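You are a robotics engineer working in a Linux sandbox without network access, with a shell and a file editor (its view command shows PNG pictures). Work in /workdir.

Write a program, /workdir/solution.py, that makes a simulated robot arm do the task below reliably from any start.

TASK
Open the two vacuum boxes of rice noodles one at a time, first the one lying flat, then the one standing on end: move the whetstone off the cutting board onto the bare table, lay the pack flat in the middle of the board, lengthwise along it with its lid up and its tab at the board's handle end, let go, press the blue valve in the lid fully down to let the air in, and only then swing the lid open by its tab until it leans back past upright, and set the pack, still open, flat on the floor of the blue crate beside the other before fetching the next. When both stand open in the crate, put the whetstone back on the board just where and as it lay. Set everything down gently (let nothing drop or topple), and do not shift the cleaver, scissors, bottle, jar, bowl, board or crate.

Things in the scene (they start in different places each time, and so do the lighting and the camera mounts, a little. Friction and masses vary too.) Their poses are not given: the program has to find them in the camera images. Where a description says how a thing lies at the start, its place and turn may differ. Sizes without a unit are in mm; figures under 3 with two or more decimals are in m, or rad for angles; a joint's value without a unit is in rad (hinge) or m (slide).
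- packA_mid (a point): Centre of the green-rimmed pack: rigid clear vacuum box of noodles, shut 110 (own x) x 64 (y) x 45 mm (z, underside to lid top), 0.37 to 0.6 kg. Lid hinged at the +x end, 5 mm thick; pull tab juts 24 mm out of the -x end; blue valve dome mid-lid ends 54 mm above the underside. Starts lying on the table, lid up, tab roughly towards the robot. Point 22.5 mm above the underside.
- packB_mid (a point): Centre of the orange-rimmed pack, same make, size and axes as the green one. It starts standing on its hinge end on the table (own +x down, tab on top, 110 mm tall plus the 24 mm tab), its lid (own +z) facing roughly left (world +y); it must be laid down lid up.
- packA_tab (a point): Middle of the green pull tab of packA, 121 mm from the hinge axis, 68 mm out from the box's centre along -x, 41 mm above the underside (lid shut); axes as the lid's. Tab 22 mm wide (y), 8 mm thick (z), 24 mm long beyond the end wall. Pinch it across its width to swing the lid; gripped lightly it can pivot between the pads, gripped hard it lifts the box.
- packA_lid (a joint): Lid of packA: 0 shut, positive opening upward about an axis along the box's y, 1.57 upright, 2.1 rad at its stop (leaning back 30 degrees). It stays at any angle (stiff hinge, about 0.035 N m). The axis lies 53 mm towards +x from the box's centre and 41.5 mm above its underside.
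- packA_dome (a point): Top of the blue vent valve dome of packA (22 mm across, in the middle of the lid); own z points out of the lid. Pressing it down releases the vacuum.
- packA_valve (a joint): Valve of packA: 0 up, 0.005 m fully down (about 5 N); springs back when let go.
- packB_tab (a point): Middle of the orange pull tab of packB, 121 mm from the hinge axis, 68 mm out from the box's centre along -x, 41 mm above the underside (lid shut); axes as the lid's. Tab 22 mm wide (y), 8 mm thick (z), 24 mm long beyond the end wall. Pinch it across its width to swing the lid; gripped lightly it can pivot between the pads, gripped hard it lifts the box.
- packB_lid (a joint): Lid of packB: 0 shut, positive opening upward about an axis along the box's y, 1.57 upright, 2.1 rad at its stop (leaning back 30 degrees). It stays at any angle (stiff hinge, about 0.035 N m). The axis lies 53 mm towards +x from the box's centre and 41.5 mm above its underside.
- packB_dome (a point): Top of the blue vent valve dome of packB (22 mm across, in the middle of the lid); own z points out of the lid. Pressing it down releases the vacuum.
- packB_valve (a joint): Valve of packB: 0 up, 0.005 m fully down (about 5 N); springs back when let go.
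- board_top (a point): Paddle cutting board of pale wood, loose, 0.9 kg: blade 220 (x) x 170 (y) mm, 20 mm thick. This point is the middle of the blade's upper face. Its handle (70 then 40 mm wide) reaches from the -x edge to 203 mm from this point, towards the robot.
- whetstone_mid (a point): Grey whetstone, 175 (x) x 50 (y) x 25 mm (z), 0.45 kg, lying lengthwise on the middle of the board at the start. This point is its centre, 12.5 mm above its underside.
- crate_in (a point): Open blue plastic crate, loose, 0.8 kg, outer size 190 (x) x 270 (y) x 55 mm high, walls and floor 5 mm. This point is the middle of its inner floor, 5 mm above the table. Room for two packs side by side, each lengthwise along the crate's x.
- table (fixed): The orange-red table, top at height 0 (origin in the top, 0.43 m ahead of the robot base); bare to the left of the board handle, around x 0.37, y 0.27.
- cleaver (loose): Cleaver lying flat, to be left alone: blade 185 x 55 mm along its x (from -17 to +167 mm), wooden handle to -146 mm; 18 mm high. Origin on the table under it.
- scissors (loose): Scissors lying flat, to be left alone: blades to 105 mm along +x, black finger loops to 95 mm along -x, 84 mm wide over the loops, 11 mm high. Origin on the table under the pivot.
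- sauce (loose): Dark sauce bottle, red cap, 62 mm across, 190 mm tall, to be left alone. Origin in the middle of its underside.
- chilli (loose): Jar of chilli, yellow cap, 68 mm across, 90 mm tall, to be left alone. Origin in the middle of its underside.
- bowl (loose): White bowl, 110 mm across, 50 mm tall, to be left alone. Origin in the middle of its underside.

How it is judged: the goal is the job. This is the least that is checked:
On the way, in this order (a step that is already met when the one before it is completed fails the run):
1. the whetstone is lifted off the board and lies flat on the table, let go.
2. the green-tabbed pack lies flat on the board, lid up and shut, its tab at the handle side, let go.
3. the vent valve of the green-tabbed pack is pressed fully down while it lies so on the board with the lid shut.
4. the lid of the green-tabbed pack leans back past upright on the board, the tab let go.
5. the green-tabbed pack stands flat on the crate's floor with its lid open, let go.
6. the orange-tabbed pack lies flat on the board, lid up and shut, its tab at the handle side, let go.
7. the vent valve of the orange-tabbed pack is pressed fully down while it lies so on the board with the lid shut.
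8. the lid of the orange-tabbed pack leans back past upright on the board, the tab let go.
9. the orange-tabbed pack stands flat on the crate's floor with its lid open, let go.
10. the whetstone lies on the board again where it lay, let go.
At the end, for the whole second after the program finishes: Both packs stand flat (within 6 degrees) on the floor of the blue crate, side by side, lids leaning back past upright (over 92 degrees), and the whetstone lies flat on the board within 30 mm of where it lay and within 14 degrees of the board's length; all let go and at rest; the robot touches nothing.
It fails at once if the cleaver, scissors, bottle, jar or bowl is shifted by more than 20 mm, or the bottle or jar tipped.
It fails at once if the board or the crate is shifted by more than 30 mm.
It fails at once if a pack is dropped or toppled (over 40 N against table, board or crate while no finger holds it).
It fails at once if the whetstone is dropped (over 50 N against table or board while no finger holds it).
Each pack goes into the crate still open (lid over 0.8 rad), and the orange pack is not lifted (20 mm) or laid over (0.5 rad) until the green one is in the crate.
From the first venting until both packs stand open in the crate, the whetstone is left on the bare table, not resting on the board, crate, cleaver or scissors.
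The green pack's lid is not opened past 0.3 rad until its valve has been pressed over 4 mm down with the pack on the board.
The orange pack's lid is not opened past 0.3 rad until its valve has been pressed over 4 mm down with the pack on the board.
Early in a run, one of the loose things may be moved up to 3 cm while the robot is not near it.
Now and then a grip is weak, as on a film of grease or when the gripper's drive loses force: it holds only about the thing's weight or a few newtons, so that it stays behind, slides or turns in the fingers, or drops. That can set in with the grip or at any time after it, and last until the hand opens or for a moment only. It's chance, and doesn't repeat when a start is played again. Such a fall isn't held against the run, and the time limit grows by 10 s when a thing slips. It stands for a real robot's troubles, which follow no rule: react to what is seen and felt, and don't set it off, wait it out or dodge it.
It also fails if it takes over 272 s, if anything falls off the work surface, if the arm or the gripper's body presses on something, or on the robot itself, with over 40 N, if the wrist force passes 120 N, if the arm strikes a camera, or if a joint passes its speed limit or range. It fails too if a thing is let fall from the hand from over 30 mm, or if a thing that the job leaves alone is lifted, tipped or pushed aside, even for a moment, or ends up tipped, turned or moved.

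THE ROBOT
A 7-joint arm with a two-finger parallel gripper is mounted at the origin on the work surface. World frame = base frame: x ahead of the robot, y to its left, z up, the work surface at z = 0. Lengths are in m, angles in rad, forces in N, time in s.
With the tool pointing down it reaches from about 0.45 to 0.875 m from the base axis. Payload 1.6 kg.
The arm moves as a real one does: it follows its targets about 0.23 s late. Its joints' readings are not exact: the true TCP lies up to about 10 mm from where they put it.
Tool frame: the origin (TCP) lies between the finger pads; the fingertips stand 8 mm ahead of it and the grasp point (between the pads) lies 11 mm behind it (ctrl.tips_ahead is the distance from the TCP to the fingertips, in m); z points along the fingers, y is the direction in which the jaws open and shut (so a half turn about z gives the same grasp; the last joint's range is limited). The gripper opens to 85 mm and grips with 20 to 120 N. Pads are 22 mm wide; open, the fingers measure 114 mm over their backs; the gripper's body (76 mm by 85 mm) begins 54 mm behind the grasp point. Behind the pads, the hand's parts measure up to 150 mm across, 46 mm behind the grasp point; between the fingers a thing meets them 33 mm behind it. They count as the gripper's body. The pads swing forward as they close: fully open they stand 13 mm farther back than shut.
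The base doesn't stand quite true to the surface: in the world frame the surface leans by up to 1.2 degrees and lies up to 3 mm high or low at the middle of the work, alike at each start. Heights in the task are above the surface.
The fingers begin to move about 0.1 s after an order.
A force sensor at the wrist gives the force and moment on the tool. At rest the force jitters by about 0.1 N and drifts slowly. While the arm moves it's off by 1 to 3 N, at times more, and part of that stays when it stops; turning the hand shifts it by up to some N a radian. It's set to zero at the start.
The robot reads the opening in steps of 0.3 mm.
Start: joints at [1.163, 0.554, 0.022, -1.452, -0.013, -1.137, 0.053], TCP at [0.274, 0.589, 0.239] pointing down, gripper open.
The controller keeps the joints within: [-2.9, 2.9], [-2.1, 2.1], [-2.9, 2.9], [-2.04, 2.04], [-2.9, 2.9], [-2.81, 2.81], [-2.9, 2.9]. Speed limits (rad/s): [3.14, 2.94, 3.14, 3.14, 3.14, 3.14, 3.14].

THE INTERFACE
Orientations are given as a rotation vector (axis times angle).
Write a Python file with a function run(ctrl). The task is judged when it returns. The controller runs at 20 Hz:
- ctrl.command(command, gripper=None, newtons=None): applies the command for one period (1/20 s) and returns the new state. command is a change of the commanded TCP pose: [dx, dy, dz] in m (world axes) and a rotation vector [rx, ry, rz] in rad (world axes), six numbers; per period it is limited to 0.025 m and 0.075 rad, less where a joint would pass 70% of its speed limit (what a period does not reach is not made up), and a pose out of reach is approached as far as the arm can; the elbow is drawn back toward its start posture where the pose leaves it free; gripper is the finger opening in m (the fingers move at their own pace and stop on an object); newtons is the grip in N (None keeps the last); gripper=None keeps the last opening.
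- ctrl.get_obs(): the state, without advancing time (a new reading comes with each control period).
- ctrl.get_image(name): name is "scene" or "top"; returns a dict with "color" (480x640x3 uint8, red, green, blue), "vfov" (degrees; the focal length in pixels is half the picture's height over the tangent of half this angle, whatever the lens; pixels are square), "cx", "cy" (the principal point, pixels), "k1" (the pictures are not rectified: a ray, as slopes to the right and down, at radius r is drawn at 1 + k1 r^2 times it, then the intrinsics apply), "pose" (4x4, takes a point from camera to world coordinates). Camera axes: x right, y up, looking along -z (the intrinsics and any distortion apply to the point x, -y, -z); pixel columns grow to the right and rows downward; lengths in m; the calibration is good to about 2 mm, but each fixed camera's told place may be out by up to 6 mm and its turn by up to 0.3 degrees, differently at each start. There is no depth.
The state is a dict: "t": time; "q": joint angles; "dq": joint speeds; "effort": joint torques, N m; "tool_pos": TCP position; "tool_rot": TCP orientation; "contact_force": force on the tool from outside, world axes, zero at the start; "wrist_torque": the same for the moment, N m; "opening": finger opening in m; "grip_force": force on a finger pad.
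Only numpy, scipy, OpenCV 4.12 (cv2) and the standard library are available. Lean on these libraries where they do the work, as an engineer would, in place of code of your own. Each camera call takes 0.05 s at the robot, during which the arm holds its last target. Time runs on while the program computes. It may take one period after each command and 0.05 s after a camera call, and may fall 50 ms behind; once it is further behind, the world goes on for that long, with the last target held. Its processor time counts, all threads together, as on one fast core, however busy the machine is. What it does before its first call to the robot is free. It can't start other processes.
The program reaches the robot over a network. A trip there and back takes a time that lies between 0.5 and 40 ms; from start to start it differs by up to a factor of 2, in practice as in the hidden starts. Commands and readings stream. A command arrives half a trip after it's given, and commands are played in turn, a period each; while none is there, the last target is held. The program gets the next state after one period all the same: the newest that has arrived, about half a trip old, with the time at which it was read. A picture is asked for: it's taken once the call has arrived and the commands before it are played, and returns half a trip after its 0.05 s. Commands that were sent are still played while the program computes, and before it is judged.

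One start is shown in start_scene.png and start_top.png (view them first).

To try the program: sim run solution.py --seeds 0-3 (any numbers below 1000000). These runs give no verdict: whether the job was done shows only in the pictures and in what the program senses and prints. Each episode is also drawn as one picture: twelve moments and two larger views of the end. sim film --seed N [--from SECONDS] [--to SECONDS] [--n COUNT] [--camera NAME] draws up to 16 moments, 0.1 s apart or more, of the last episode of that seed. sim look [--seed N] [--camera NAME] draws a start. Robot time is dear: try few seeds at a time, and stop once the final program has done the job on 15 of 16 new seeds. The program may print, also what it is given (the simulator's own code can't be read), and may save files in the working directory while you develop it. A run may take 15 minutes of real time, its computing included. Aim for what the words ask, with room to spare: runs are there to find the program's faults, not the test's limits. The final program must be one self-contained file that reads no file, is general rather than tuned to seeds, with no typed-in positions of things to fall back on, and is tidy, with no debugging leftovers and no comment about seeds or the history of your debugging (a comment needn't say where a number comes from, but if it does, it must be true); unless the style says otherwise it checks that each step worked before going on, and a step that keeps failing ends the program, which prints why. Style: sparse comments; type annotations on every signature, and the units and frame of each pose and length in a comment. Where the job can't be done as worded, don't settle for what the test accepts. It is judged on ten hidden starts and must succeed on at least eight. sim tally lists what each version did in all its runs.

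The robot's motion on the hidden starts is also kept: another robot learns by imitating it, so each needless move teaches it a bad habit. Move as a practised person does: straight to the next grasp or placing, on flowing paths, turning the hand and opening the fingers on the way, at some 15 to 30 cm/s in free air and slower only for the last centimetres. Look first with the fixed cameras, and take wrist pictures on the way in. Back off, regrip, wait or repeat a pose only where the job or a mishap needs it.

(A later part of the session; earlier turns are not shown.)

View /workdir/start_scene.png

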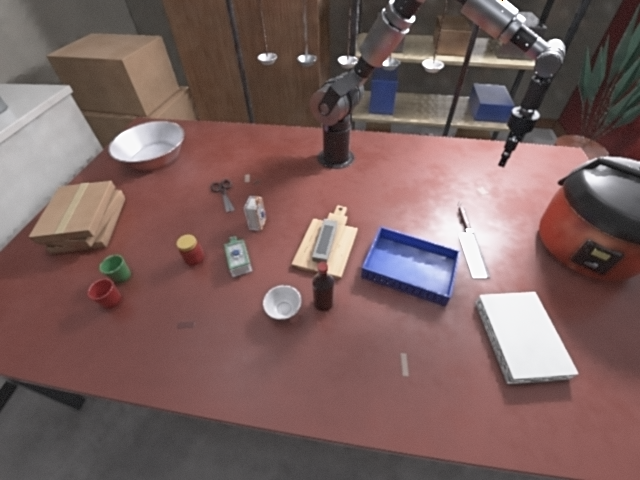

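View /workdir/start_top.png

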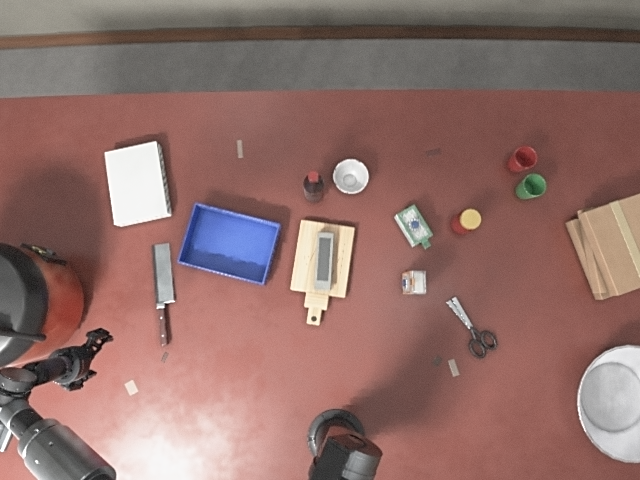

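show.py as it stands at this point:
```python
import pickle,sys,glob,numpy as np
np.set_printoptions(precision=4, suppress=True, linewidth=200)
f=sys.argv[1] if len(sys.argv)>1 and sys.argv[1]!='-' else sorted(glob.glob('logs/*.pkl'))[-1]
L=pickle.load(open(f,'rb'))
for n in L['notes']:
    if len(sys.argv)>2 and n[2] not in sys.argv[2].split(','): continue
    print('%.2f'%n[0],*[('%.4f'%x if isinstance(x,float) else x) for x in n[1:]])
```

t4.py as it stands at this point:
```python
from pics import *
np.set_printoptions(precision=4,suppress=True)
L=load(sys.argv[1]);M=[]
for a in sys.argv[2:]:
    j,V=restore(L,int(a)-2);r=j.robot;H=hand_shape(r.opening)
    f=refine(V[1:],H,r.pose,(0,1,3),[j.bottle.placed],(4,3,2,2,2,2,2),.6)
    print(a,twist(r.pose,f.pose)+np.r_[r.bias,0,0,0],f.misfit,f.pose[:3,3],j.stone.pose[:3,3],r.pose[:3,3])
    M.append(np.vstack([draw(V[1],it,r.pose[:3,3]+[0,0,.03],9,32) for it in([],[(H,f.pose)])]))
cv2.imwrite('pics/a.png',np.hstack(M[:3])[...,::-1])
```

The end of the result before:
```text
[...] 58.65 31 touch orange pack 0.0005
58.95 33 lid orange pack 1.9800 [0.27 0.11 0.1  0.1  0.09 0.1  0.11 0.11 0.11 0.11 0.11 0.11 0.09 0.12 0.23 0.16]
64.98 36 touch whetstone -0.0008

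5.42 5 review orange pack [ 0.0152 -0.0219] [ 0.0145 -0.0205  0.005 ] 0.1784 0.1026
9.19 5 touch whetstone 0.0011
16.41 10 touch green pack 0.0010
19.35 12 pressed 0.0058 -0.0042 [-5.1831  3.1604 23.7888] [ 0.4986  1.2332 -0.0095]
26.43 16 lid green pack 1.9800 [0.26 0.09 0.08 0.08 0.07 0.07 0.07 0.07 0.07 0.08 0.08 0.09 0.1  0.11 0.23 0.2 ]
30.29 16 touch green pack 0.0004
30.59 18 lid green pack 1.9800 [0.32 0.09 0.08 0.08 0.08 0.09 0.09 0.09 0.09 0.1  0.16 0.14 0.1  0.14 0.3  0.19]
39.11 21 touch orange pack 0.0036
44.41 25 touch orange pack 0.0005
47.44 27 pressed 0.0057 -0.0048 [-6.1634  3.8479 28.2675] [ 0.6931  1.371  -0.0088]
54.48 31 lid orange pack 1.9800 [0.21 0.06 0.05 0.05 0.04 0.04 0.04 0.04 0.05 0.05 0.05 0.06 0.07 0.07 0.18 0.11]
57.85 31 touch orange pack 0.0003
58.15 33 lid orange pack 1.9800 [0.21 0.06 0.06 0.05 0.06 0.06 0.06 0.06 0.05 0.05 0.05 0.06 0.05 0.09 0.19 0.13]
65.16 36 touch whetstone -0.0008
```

```bash
cd /workdir && sim run solution.py --seeds 100-103
```

```text
seed 100: ran (69.43 s, 1.94 s of it while the program computed)
  peaks (forces smoothed over 0.04 s; joint_speed as a share of its limit): {'wrist_N': 30.71, 'joint_speed': 0.37}
seed 101: ran (69.12 s, 1.89 s of it while the program computed)
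  peaks (forces smoothed over 0.04 s; joint_speed as a share of its limit): {'wrist_N': 32.97, 'joint_speed': 0.46}
seed 102: ran (67.8 s, 1.94 s of it while the program computed)
  peaks (forces smoothed over 0.04 s; joint_speed as a share of its limit): {'wrist_N': 27.37, 'joint_speed': 0.47}
seed 103: ran (71.08 s, 1.94 s of it while the program computed)
  peaks (forces smoothed over 0.04 s; joint_speed as a share of its limit): {'wrist_N': 26.74, 'joint_speed': 0.45}
seed 100 drawn, picture: /workdir/pics/film_40_100.png
seed 101 drawn, picture: /workdir/pics/film_40_101.png
seed 102 drawn, picture: /workdir/pics/film_40_102.png
seed 103 drawn, picture: /workdir/pics/film_40_103.png
4 run
```

```bash
cd /workdir && cat > ends.py <<'EOF'
import sys,glob,cv2,numpy as np
rows=[]
for s in sys.argv[1:]:
    f=sorted(glob.glob(f'pics/film_*_{s}.png'),key=lambda p:int(p.split('_')[1]))[-1]
    im=cv2.imread(f); b=im[675:]
    first=cv2.resize(im[40:190,50:250],(400,300),interpolation=cv2.INTER_CUBIC)
    t=cv2.resize(b[100:350,120:470],None,fx=1.2,fy=1.2); sc=cv2.resize(b[140:320,750:1080],(550,300))
    r=np.hstack([first,t,sc]); cv2.putText(r,s,(5,25),0,0.9,(0,255,255),2); rows.append(r)
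cv2.imwrite('pics/a.png',np.vstack(rows))
EOF
python3 ends.py 100 101 102 103
```

View /workdir/pics/a.png

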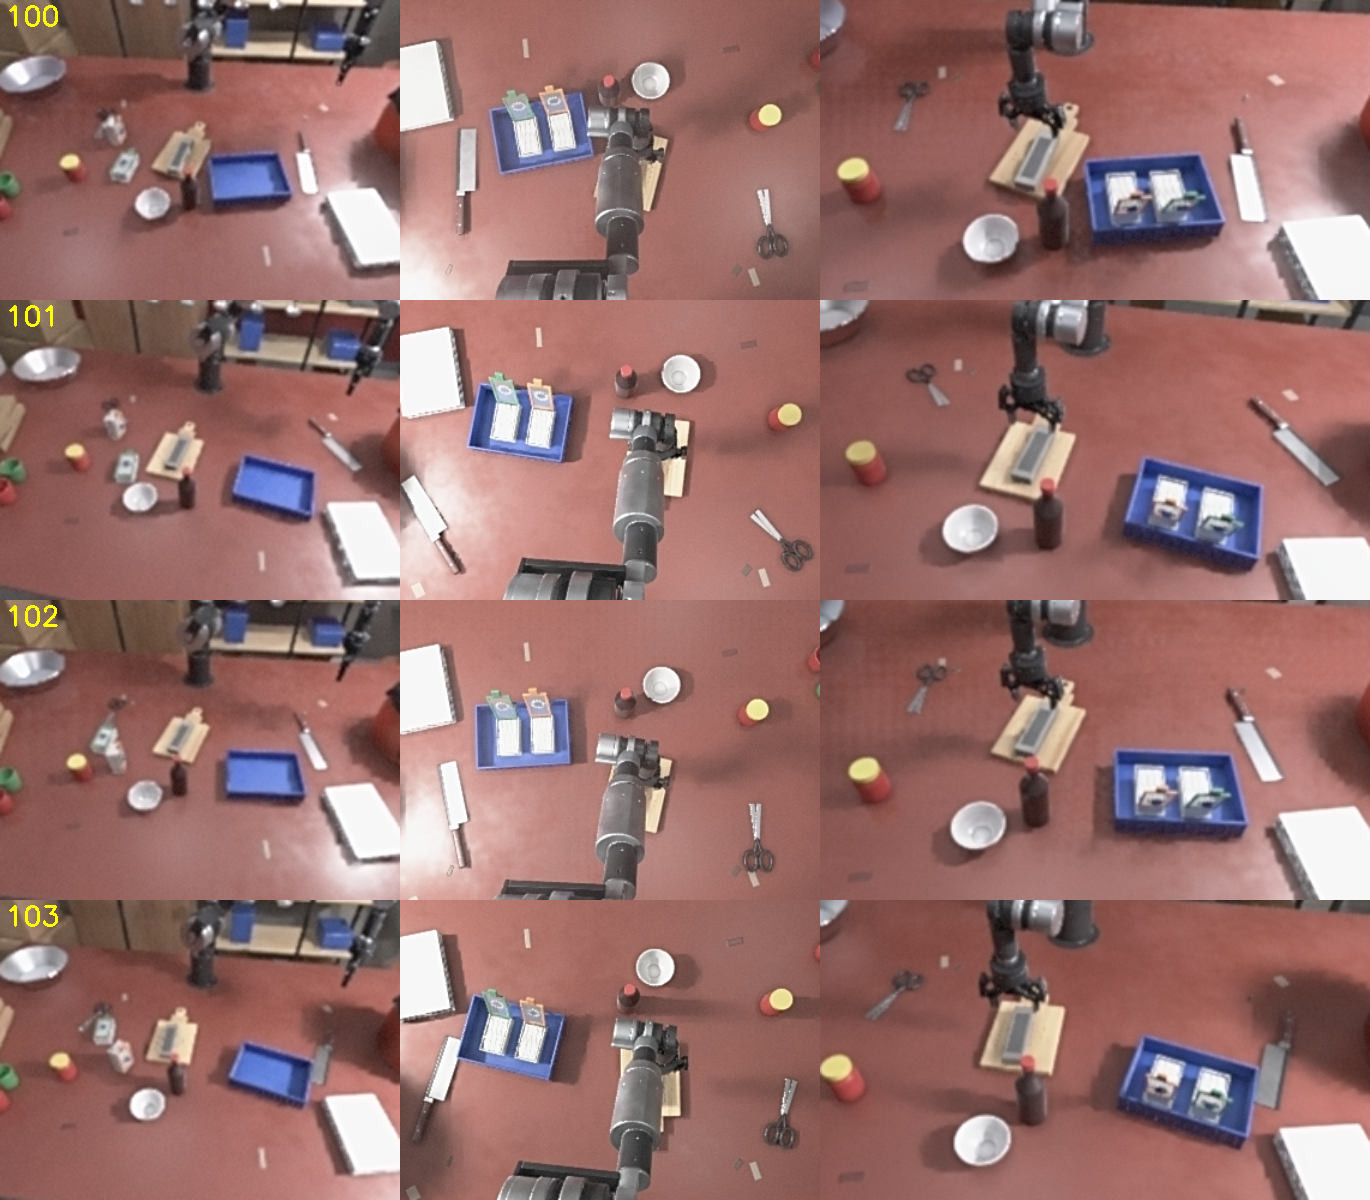

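```bash
cd /workdir && sim run solution.py --seeds 104-107 && python3 ends.py 104 105 106 107; sim tally | tail -2
```

View /workdir/pics/a.png

```text
seed 104: ran (102.54 s, 9.18 s of it while the program computed)
  peaks (forces smoothed over 0.04 s; joint_speed as a share of its limit): {'wrist_N': 30.11, 'joint_speed': 0.45}
  printed:
    Looking again: the tab is not between the fingers.
    Looking again: the orange pack sank in the fingers and touched something.
    Looking again: the orange pack shifted in the fingers.
seed 105: ran (67.76 s, 2.08 s of it while the program computed)
  peaks (forces smoothed over 0.04 s; joint_speed as a share of its limit): {'wrist_N': 28.7, 'joint_speed': 0.46}
seed 106: ran (67.93 s, 1.85 s of it while the program computed)
  peaks (forces smoothed over 0.04 s; joint_speed as a share of its limit): {'wrist_N': 29.88, 'joint_speed': 0.45}
seed 107: ran (70.19 s, 1.9 s of it while the program computed)
  peaks (forces smoothed over 0.04 s; joint_speed as a share of its limit): {'wrist_N': 32.78, 'joint_speed': 0.47}
seed 104 drawn, picture: /workdir/pics/film_44_104.png
seed 105 drawn, picture: /workdir/pics/film_44_105.png
seed 106 drawn, picture: /workdir/pics/film_44_106.png
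seed 107 drawn, picture: /workdir/pics/film_44_107.png
4 run
version 13, dev.py: 2 runs, on seeds 12-13; peak wrist force 29 N, highest fall 0 mm, largest shift of a thing to be left alone 3 mm
version 14, solution.py as it stands: 8 runs, on seeds 100-107; peak wrist force 33 N, highest fall 3 mm, largest shift of a thing to be left alone 4 mm
```

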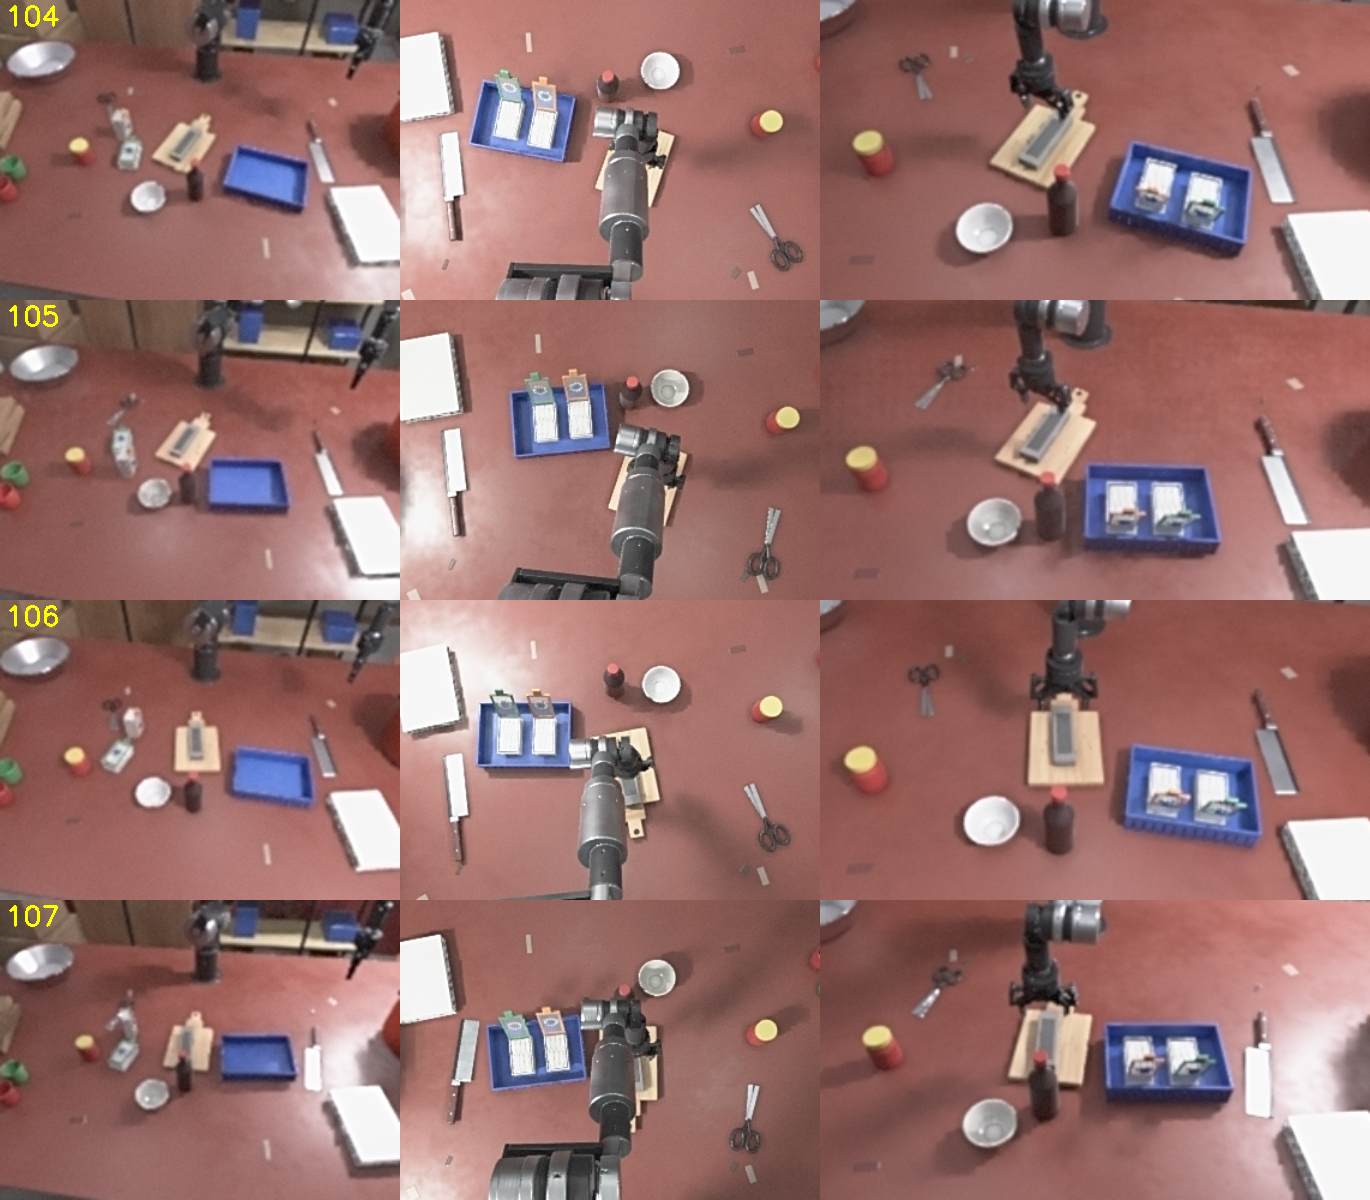

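View /workdir/pics/film_44_104.png

```bash
cd /workdir && sim film --seed 104 --from 20 --to 50 --n 16 --camera scene; sim film --seed 104 --from 50 --to 95 --n 16 --camera scene
```

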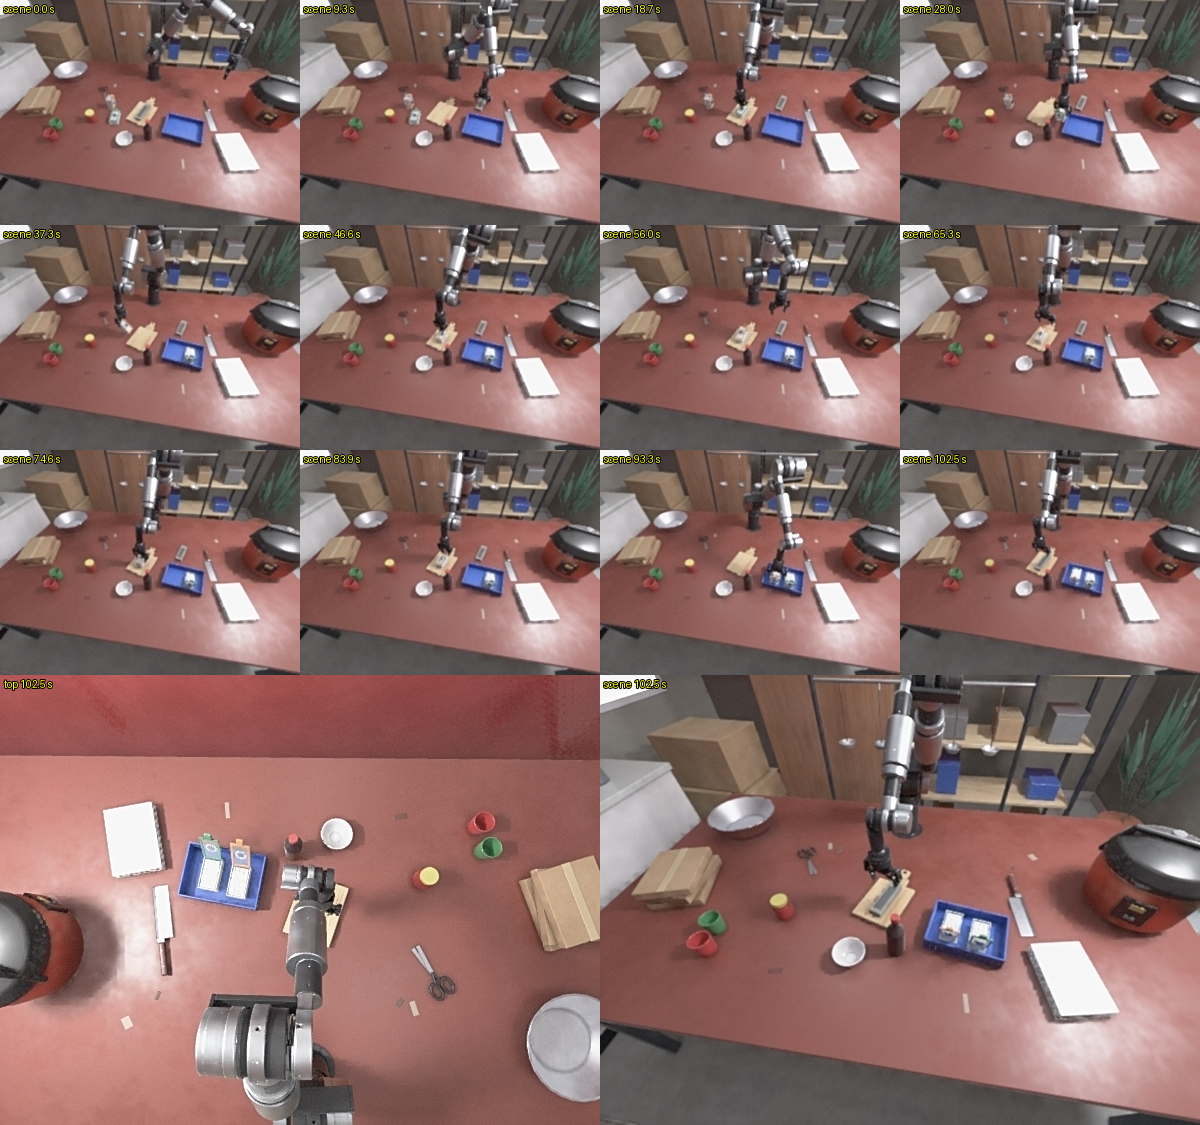

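```text
picture: /workdir/pics/part_2_104.png
picture: /workdir/pics/part_3_104.png
```

```bash
cd /workdir && sim film --seed 104 --from 48 --to 55.5 --n 16 --camera scene;  python3 -c "
import cv2,glob
print(cv2.imread('pics/part_3_104.png').shape)"
```

View /workdir/pics/part_3_104.png

```text
picture: /workdir/pics/part_4_104.png
(900, 1200, 3)
```

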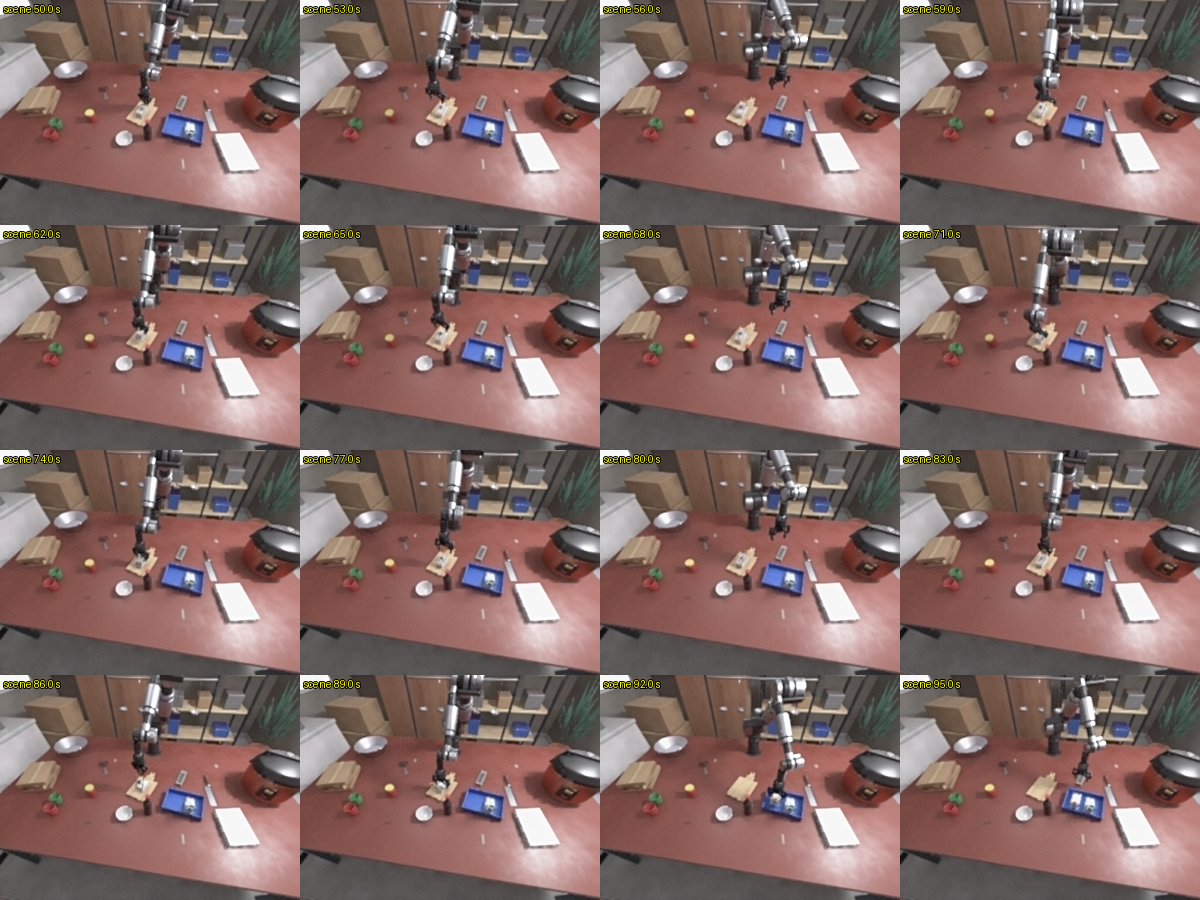

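```bash
cd /workdir && cat > zf.py <<'EOF'
import sys,cv2,numpy as np
im=cv2.imread(sys.argv[1]); x0,y0,w,h=map(int,sys.argv[2:6])
ts=[]
for r in range(4):
  row=[]
  for c in range(4):
    t=im[r*225:(r+1)*225,c*300:(c+1)*300]
    z=cv2.resize(t[y0:y0+h,x0:x0+w],(330,int(330*h/w)),interpolation=cv2.INTER_CUBIC); z[:12,:80]=t[:12,:80]; row.append(z)
  ts.append(np.hstack(row))
cv2.imwrite('pics/a.png',np.vstack(ts))
EOF
sim film --seed 104 --from 49 --to 53.5 --n 16 --camera scene; sim film --seed 104 --from 59 --to 78 --n 16 --camera scene; python3 zf.py pics/part_6_104.png 110 75 66 58; cp pics/a.png pics/b.png;  python3 zf.py pics/part_5_104.png 110 75 66 58; sim run dev.py --seeds 104
```

View /workdir/pics/a.png

View /workdir/pics/b.png

```text
picture: /workdir/pics/part_5_104.png
picture: /workdir/pics/part_6_104.png
seed 104: ran (115.52 s, 11.66 s of it while the program computed)
  peaks (forces smoothed over 0.04 s; joint_speed as a share of its limit): {'wrist_N': 30.06, 'joint_speed': 0.45}
  printed:
    Looking again: the tab is not between the fingers.
    Looking again: the orange pack sank in the fingers and touched something.
    Looking again: the orange pack shifted in the fingers.
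    Looking again: the orange pack shifted in the fingers.
    log /workdir/logs/1799232239_17892.pkl t 114.1917
seed 104 drawn, picture: /workdir/pics/film_45_104.png
1 run
```

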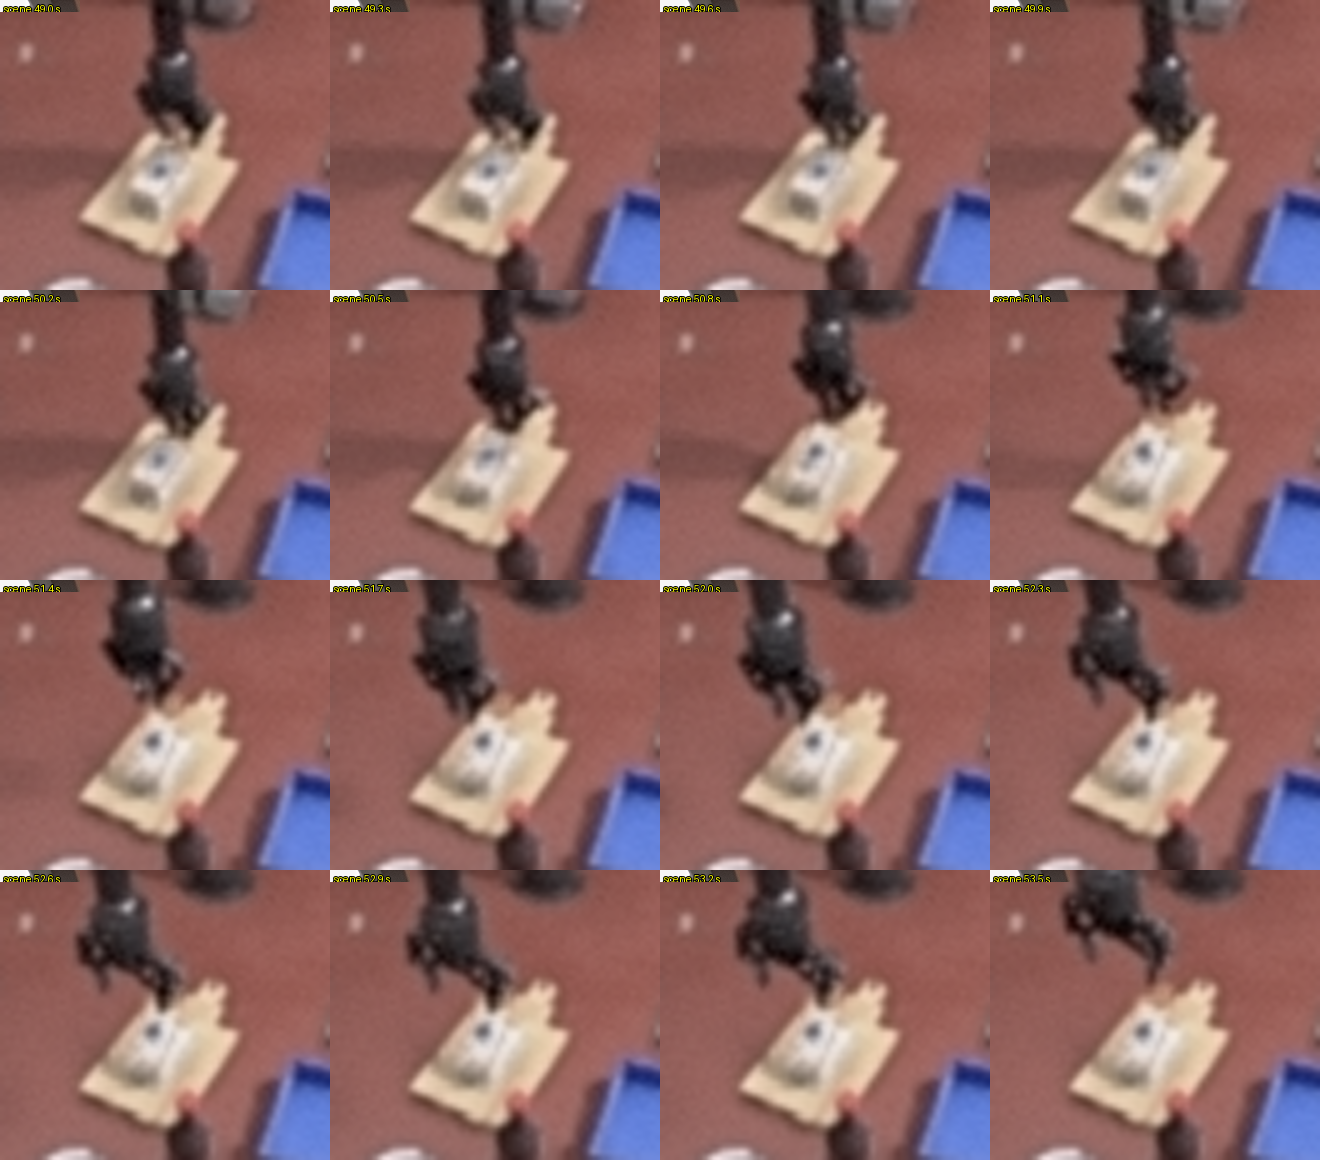

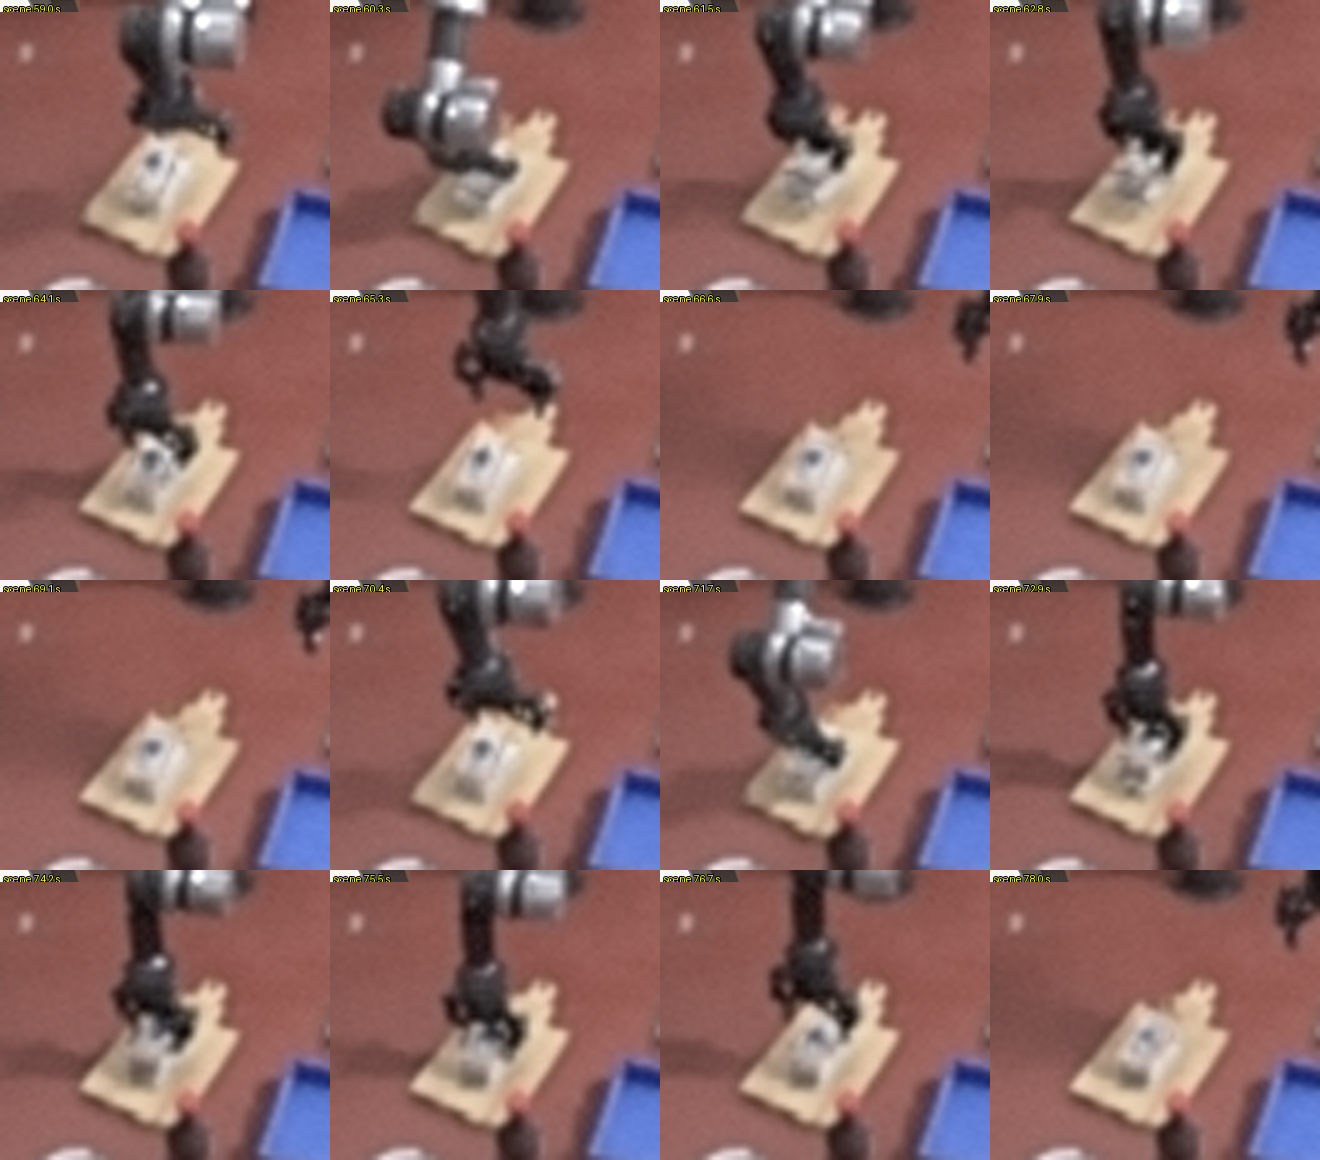

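```bash
cd /workdir && python3 show.py logs/1799232239_17892.pkl | grep -v push | awk '$1>38 && $1<60 || ($1>19 && $1<23)' | cut -c1-230; python3 show.py logs/1799232239_17892.pkl hunt,lid,settled,relocated,mishap,choose | awk '$1>60'| cut -c1-200; cat pics.py t7.py
```

```text
19.10 12 pressed 0.0060 -0.0035 [-5.4956  1.2878 23.8821] [0.3142 1.0136 0.0124]
19.10 14 hand [ 0.5341 -0.0198  0.0771] [-0.0034 -0.0034  0.0008] [-0.0008  0.0006  0.0006] 0.4302
19.10 14 track green pack [ 0.0009 -0.0003  0.    ] 0.0786 [0.0031] 0.2665
20.85 14 swing 0.0226 0.0227 0.1618 [0.0159 0.368  0.2439]
20.90 14 swing 0.0225 0.0227 0.0792 [-0.3277 -0.3676 -0.0207]
20.95 14 swing 0.0223 0.0227 0.2819 [-0.1017  0.041   0.258 ]
21.00 14 swing 0.0222 0.0224 0.5504 [-0.0749  0.7906  0.6637]
21.05 14 swing 0.0221 0.0224 0.6771 [0.0479 1.2821 0.8864]
21.10 14 swing 0.0220 0.0222 0.6298 [-0.0908  0.9626  0.9828]
21.15 14 swing 0.0219 0.0222 0.6258 [0.2685 0.9278 0.968 ]
21.20 14 swing 0.0217 0.0219 1.0712 [-0.0298  0.8989  0.841 ]
21.25 14 swing 0.0217 0.0219 2.9041 [0.4312 1.4066 1.4385]
21.30 14 swing 0.0217 0.0219 4.9987 [0.3884 1.7032 1.9385]
21.35 14 swing 0.0217 0.0219 5.5042 [0.0906 2.0747 1.9196]
21.40 14 swing 0.0218 0.0219 5.5493 [0.1207 1.959  1.852 ]
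21.45 14 swing 0.0218 0.0219 5.5509 [0.3481 2.1634 1.6522]
21.50 14 swing 0.0218 0.0219 5.4729 [0.961  1.3777 0.3494]
21.55 14 swing 0.0218 0.0219 5.3331 [ 2.0628 -0.0344 -0.6379]
21.60 14 swing 0.0219 0.0219 5.2450 [ 1.2593 -0.2305 -1.0806]
21.65 14 swing 0.0219 0.0219 4.9883 [ 0.7298  0.7646 -1.2598]
21.70 14 swing 0.0219 0.0219 5.0136 [-0.2126  0.9632 -1.0382]
21.75 14 swing 0.0219 0.0219 4.8580 [-0.6388  1.1268 -0.9562]
21.80 14 swing 0.0219 0.0219 4.4991 [-0.8798  1.2173 -0.475 ]
21.85 14 swing 0.0220 0.0219 4.0064 [-1.1129  1.0364 -0.998 ]
21.90 14 swing 0.0220 0.0219 3.4886 [-1.0988  0.9499 -0.5052]
21.95 14 swing 0.0220 0.0219 3.0429 [-1.7024  0.853   0.0332]
22.00 14 swing 0.0220 0.0219 2.6946 [-1.8135  0.6857 -0.4925]
22.05 14 swing 0.0220 0.0219 2.4313 [-2.0795 -0.3741 -0.6722]
22.10 14 swing 0.0220 0.0219 1.8290 [-1.1018 -1.1492 -0.6273]
22.15 14 swing 0.0220 0.0219 1.3706 [-1.2568 -1.2867 -0.4049]
22.20 14 swing 0.0219 0.0219 1.7984 [-0.474  -1.2473  0.1802]
22.25 14 swing 0.0219 0.0219 2.0707 [-0.3243 -0.7521 -1.1238]
22.30 14 swing 0.0219 0.0219 2.2032 [-0.3867 -0.5323 -0.9792]
22.35 14 swing 0.0219 0.0219 2.3303 [-0.5839 -0.6797 -0.9594]
22.40 14 swing 0.0219 0.0219 2.1337 [-0.686   0.1344 -0.5189]
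22.45 14 swing 0.0219 0.0219 1.9536 [-0.7099  0.7754 -0.6429]
22.50 14 swing 0.0219 0.0219 1.9537 [-0.0012 -0.0393 -1.8529]
22.55 14 swing 0.0219 0.0219 2.0706 [-0.1979 -0.4947 -1.6696]
22.60 14 swing 0.0219 0.0219 2.2037 [-0.4988  0.6316 -1.8877]
22.65 14 swing 0.0219 0.0219 2.3133 [ 0.5173 -0.0773 -1.3708]
22.70 14 swing 0.0218 0.0219 2.4051 [-0.0346  0.0533 -1.0483]
22.75 14 swing 0.0218 0.0219 2.4846 [-0.7101  0.0687 -1.7115]
22.80 14 swing 0.0218 0.0219 2.5522 [-0.444   0.4405 -0.7366]
22.85 14 swing 0.0218 0.0219 2.6089 [-0.9663  0.6792 -0.6748]
22.90 14 swing 0.0218 0.0219 2.6593 [-0.72   -0.1867 -0.5857]
22.95 14 swing 0.0218 0.0219 2.7052 [-0.8148  0.4307 -0.4836]
39.40 21 touch orange pack 0.0035
39.70 23 hand [ 0.5247 -0.0425  0.0432] [-0.0036 -0.003   0.0007] [ 0.0023  0.0018 -0.0026] 0.3420
39.70 23 track orange pack [ 0.002  -0.0007  0.    ] 0.0861 [0.0012 0.0014] 0.7816
39.70 23 choose orange pack 0.6000 0.0000 -0.0000 [ 0.534  -0.0193  0.02  ] -0.3299 [ 0.     -0.      0.0149] 0.0850
41.83 25 hand [ 0.5352 -0.0207  0.0359] [-0.0025 -0.0031  0.0011] [-0.0028 -0.0018  0.0029] 0.4115
41.83 25 track orange pack [ 0.0047 -0.0018  0.    ] 0.0673 [0.0032 0.0029] 0.1288
41.83 25 route (0.0, 0.0, 0.0) 0.0000
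44.93 25 touch orange pack 0.0004
45.23 27 hand [ 0.5332 -0.0192  0.0374] [-0.0023 -0.0032  0.0012] [-0.0012 -0.0004  0.0012] 0.4314
45.23 27 track orange pack [0.0035 0.0015 0.    ] 0.0879 [0.0024 0.0029] 0.1648
47.88 27 pressed 0.0054 -0.0043 [-6.1457  3.2283 25.4291] [0.6357 1.1534 0.0041]
47.88 29 hand [ 0.5364 -0.0203  0.0772] [-0.0025 -0.0032  0.001 ] [-0.0008  0.0009  0.0006] 0.4408
47.88 29 track orange pack [ 0.0004 -0.0001  0.    ] 0.0802 [0.0034] 0.1794
49.68 29 swing 0.0226 0.0227 0.4165 [-0.013   0.6459  0.5705]
49.73 29 swing 0.0225 0.0227 0.3462 [0.1684 0.474  0.3644]
49.78 29 swing 0.0223 0.0227 0.5730 [-0.042   1.0951  0.7948]
49.83 29 swing 0.0222 0.0224 0.6125 [0.1476 0.9647 0.7232]
49.88 29 swing 0.0221 0.0224 0.6531 [0.1944 0.9648 0.4775]
49.93 29 swing 0.0220 0.0222 0.6736 [0.2684 1.0805 0.7079]
49.98 29 swing 0.0219 0.0222 1.4055 [0.4832 1.5515 1.0319]
50.03 29 swing 0.0218 0.0222 2.7789 [0.3111 1.497  1.3756]
50.08 29 swing 0.0218 0.0219 4.4163 [0.1443 1.5871 1.4409]
50.13 29 swing 0.0219 0.0219 4.8092 [0.2294 1.6529 1.6351]
50.18 29 swing 0.0219 0.0219 4.8640 [0.3645 1.7662 1.6439]
50.23 29 swing 0.0219 0.0219 4.8030 [1.168  1.3528 0.6887]
50.28 29 swing 0.0219 0.0219 4.6705 [ 1.8054 -0.2692 -0.8013]
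50.33 29 swing 0.0219 0.0219 4.9372 [ 1.2394  0.829  -0.8735]
50.38 29 swing 0.0219 0.0219 5.4882 [ 0.7697  1.0777 -1.0634]
50.43 29 swing 0.0220 0.0219 5.6144 [-0.0228  1.3318 -0.8955]
50.48 29 swing 0.0220 0.0219 5.2745 [-0.6206  1.2153 -0.8995]
50.53 29 swing 0.0220 0.0219 4.7575 [-1.4136  1.168  -0.4551]
50.58 29 swing 0.0220 0.0219 4.1735 [-1.4796  1.0593 -0.7234]
50.63 29 swing 0.0220 0.0222 3.5994 [-1.1563  1.3125 -0.6226]
50.68 29 swing 0.0221 0.0222 3.0349 [-1.71    0.8073 -0.9113]
50.73 29 swing 0.0221 0.0222 2.6578 [-1.7562  0.575  -0.4614]
50.78 29 swing 0.0221 0.0222 2.4121 [-1.2576  1.3134 -0.2897]
50.83 29 swing 0.0220 0.0222 2.2521 [-0.5574  0.6599 -0.7042]
50.88 29 swing 0.0220 0.0222 2.0169 [-0.7791 -0.5512 -0.7916]
50.93 29 swing 0.0220 0.0222 1.1214 [-0.6677 -0.9733 -0.8022]
50.98 29 swing 0.0220 0.0222 0.5013 [-1.2724 -0.9923 -0.522 ]
51.03 29 swing 0.0219 0.0222 0.4231 [-0.9249 -0.3981  0.4617]
51.08 29 swing 0.0218 0.0219 0.2936 [-0.8309 -0.7253 -0.0745]
51.13 29 swing 0.0217 0.0219 0.0000 [-0.4707  0.1464 -0.2634]
51.18 29 swing 0.0215 0.0219 0.0000 [-0.3986 -0.5304  0.0604]
51.23 29 swing 0.0214 0.0216 0.0000 [-0.3351  0.0141 -0.1551]
51.28 29 swing 0.0213 0.0216 0.0000 [-0.4154  0.1774  0.2711]
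51.33 29 swing 0.0212 0.0214 0.0000 [0.1057 0.317  0.5484]
51.38 29 swing 0.0211 0.0214 0.0000 [-0.6205 -0.3525  0.521 ]
51.43 29 swing 0.0209 0.0211 0.0000 [-0.2103  0.2347  0.8265]
51.48 29 swing 0.0208 0.0211 0.0000 [-0.4002 -0.0435  0.5489]
51.53 29 swing 0.0207 0.0208 0.0000 [-1.1198  0.3325  0.6308]
51.58 29 swing 0.0206 0.0208 0.0000 [-0.4525 -0.808   0.1584]
51.63 29 swing 0.0205 0.0208 0.0000 [-0.5998  0.1379  0.0222]
51.68 29 swing 0.0203 0.0206 0.0000 [-0.2754 -0.4579  0.1483]
51.73 29 swing 0.0202 0.0206 0.0000 [-0.5709 -0.6938  0.111 ]
51.78 29 swing 0.0201 0.0203 0.0000 [-0.2501 -0.0835  0.1404]
51.88 29 mishap the tab is not between the fingers
52.78 31 hand [ 0.586  -0.0367  0.1907] [-0.0028 -0.0037  0.0017] [-0.0019  0.0003  0.0019] 0.4311
52.78 31 route (0.0, 0.0, 0.0) 0.0000
55.13 33 hunt orange pack [0.   0.68 0.67 0.62 0.67] [1.   0.83 1.   0.8  0.9 ]
55.13 33 lid orange pack 0.0000 [0.73 0.7  0.64 0.49 0.32 0.26 0.28 0.32 0.23 0.26 0.15 0.06 0.   0.01 0.01 0.01]
55.13 33 settled 0.8131 True 0.5316 0.6934
55.13 33 relocated orange pack 0.0000 [ 0.5214 -0.014   0.0535] [-0.5822  0.0034  0.8131]
55.13 33 choose orange pack 0.2486 0.0000 -0.0000 [ 0.534  -0.0193  0.02  ] -0.3299 [ 0.     -0.      0.0149] 0.0850
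55.13 33 route (0.0, 0.0, 0.0) 0.0000
63.52 36 mishap the orange pack sank in the fingers and touched something
66.38 40 hunt orange pack [0.   0.85 0.85 0.84 0.75] [0.97 0.89 0.89 0.94 0.84]
66.38 40 lid orange pack 0.0000 [ 0.88  0.85  0.78  0.61  0.38  0.28  0.24  0.32  0.31  0.24  0.12 -0.02 -0.01 -0.05 -0.04 -0.02]
66.38 40 settled 0.8841 True 0.6737 0.8478
66.38 40 relocated orange pack 0.0000 [ 0.5351 -0.0185  0.0468] [-0.4671  0.0137  0.8841]
66.38 40 choose orange pack 0.1945 0.0000 -0.0000 [ 0.534  -0.0193  0.02  ] -0.3299 [ 0.     -0.      0.0149] 0.0850
75.79 43 mishap the orange pack shifted in the fingers
78.39 47 hunt orange pack [0.   0.8  0.8  0.8  0.75] [1.   0.96 0.94 0.94 0.92]
78.39 47 lid orange pack 0.0000 [ 0.85  0.82  0.77  0.61  0.42  0.28  0.24  0.23  0.29  0.31  0.22  0.14 -0.04 -0.03 -0.05 -0.05]
78.39 47 settled 0.9465 True 0.7503 0.8205
78.39 47 relocated orange pack 0.0000 [ 0.537  -0.0184  0.0371] [-0.3222  0.0174  0.9465]
78.39 47 choose orange pack 0.1315 0.0000 -0.0000 [ 0.534  -0.0193  0.02  ] -0.3299 [ 0.     -0.      0.0149] 0.0850
89.24 50 mishap the orange pack shifted in the fingers
91.84 54 hunt orange pack [0.   0.83 0.8  0.81 0.82] [1.   0.98 0.97 0.97 0.98]
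91.84 54 lid orange pack 0.0000 [ 0.85  0.82  0.76  0.64  0.41  0.24  0.19  0.19  0.22  0.32  0.3   0.26  0.2   0.02 -0.   -0.03]
91.84 54 settled 0.9733 True 0.7875 0.8179
91.84 54 relocated orange pack 0.0000 [ 0.5426 -0.0207  0.02  ] [0. 0. 1.]
99.85 54 choose orange pack 0.2670 0.0000 -0.0000 [0.6348 0.2473 0.005 ] -0.1747 [ 0.     -0.      0.0149] 0.0850
102.15 56 lid orange pack 1.9800 [0.37 0.06 0.05 0.05 0.05 0.05 0.05 0.05 0.06 0.06 0.05 0.05 0.05 0.09 0.3  0.31]
106.02 58 lid orange pack 1.9800 [0.37 0.08 0.08 0.08 0.08 0.09 0.09 0.09 0.08 0.08 0.1  0.11 0.09 0.1  0.31 0.36]
106.02 58 choose whetstone 0.1154 0.0960 0.1600 [ 0.5326 -0.012   0.02  ] -0.3485 [-0.0022 -0.      0.0157] 0.0850
import pickle,sys,glob,numpy as np,cv2
from lib import *
def load(f): return pickle.load(open(f if f!='-' else sorted(glob.glob('logs/*.pkl'))[-1],'rb'))
class C:
    def __init__(s,L,i): s.L=L;s.i=i-1
    def get_obs(s): return s.L['pics'][max(s.i,0)][2]
    def get_image(s,n): s.i+=1; assert s.L['pics'][s.i][0]==n; return s.L['pics'][s.i][1]
def restore(L,i,after=False):
    j=Job(C(L,i)); fix,bias,P=L['pics'][i][3]
    if after and i+2<len(L['pics']): _,bias,P=L['pics'][i+2][3]
    j.robot.camera_fix=fix;j.robot.bias_terms=bias.copy()
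    for t in j.scene.things:
        t.pose=P[t.name][0]
        if P[t.name][1]: t.set_lid(P[t.name][1])
    return j,j.robot.look()
def draw(v,items,at,k=4,r=55):
    im=v.image.copy(); c=cv2.findContours(v.hidden,cv2.RETR_LIST,1)[0]
    im=cv2.resize(im,None,fx=k,fy=k,interpolation=cv2.INTER_CUBIC)
    cv2.drawContours(im,[x*k for x in c],-1,(255,255,0),1)
    for sh,p in items:
        P=apply(p,sh.points);u=(v.project(P)+.5)*k-.5
        for f,n in zip(sh.faces,sh.normals):
            if (p[:3,:3]@n)@(v.pose[:3,3]-P[f.start])>0: cv2.polylines(im,[(u[f]*16).astype(np.int32)],True,(0,255,255),1,cv2.LINE_AA,4)
    u,w=np.clip(v.project(at),r,[640-r,480-r]).astype(int)*k
    return im[w-r*k:w+r*k,u-r*k:u+r*k].copy()
if __name__=='__main__':
    L=load(sys.argv[1]);M=[]
    for a in sys.argv[3:]:
        i=int(a)-2;j,V=restore(L,i,sys.argv[2]=='after')
        it=[] if sys.argv[2]=='raw' else [t.placed for t in(j.scene.stone,j.scene.green,j.scene.orange)]
        col=np.vstack([draw(v,it,j.robot.pose[:3,3]) for v in V]);cv2.putText(col,'%s t=%.1f'%(a,j.robot.state['t']),(5,20),0,.6,(255,255,255),2);M.append(col)
    cv2.imwrite('pics/a.png',np.hstack(M)[...,::-1])
from pics import *
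import lib,time,cProfile,pstats
np.set_printoptions(precision=3,suppress=True,linewidth=200)
lib.note=lambda *a: print(*a)
L=load(sys.argv[1]);j,V=restore(L,int(sys.argv[2])-2);th=getattr(j.scene,sys.argv[3])
if getattr(th,'lid',0) or len(sys.argv)>4: th.vented=th.opened=True
pr=cProfile.Profile();pr.enable();j.scene.relocate(V,th);pr.disable();print(pstats.Stats(pr).total_tt)
cv2.imwrite('pics/a.png',np.hstack([draw(v,it,th.middle,5,45) for v in V for it in([],[th.placed])])[...,::-1])

try: j.choose(th,grasps_for(th),j.parking_places() if th is j.scene.stone else [(0,j.scene.board.pose@shift(.02*Z))]+j.resting_places(th))
except Failure as e: print(e)
```

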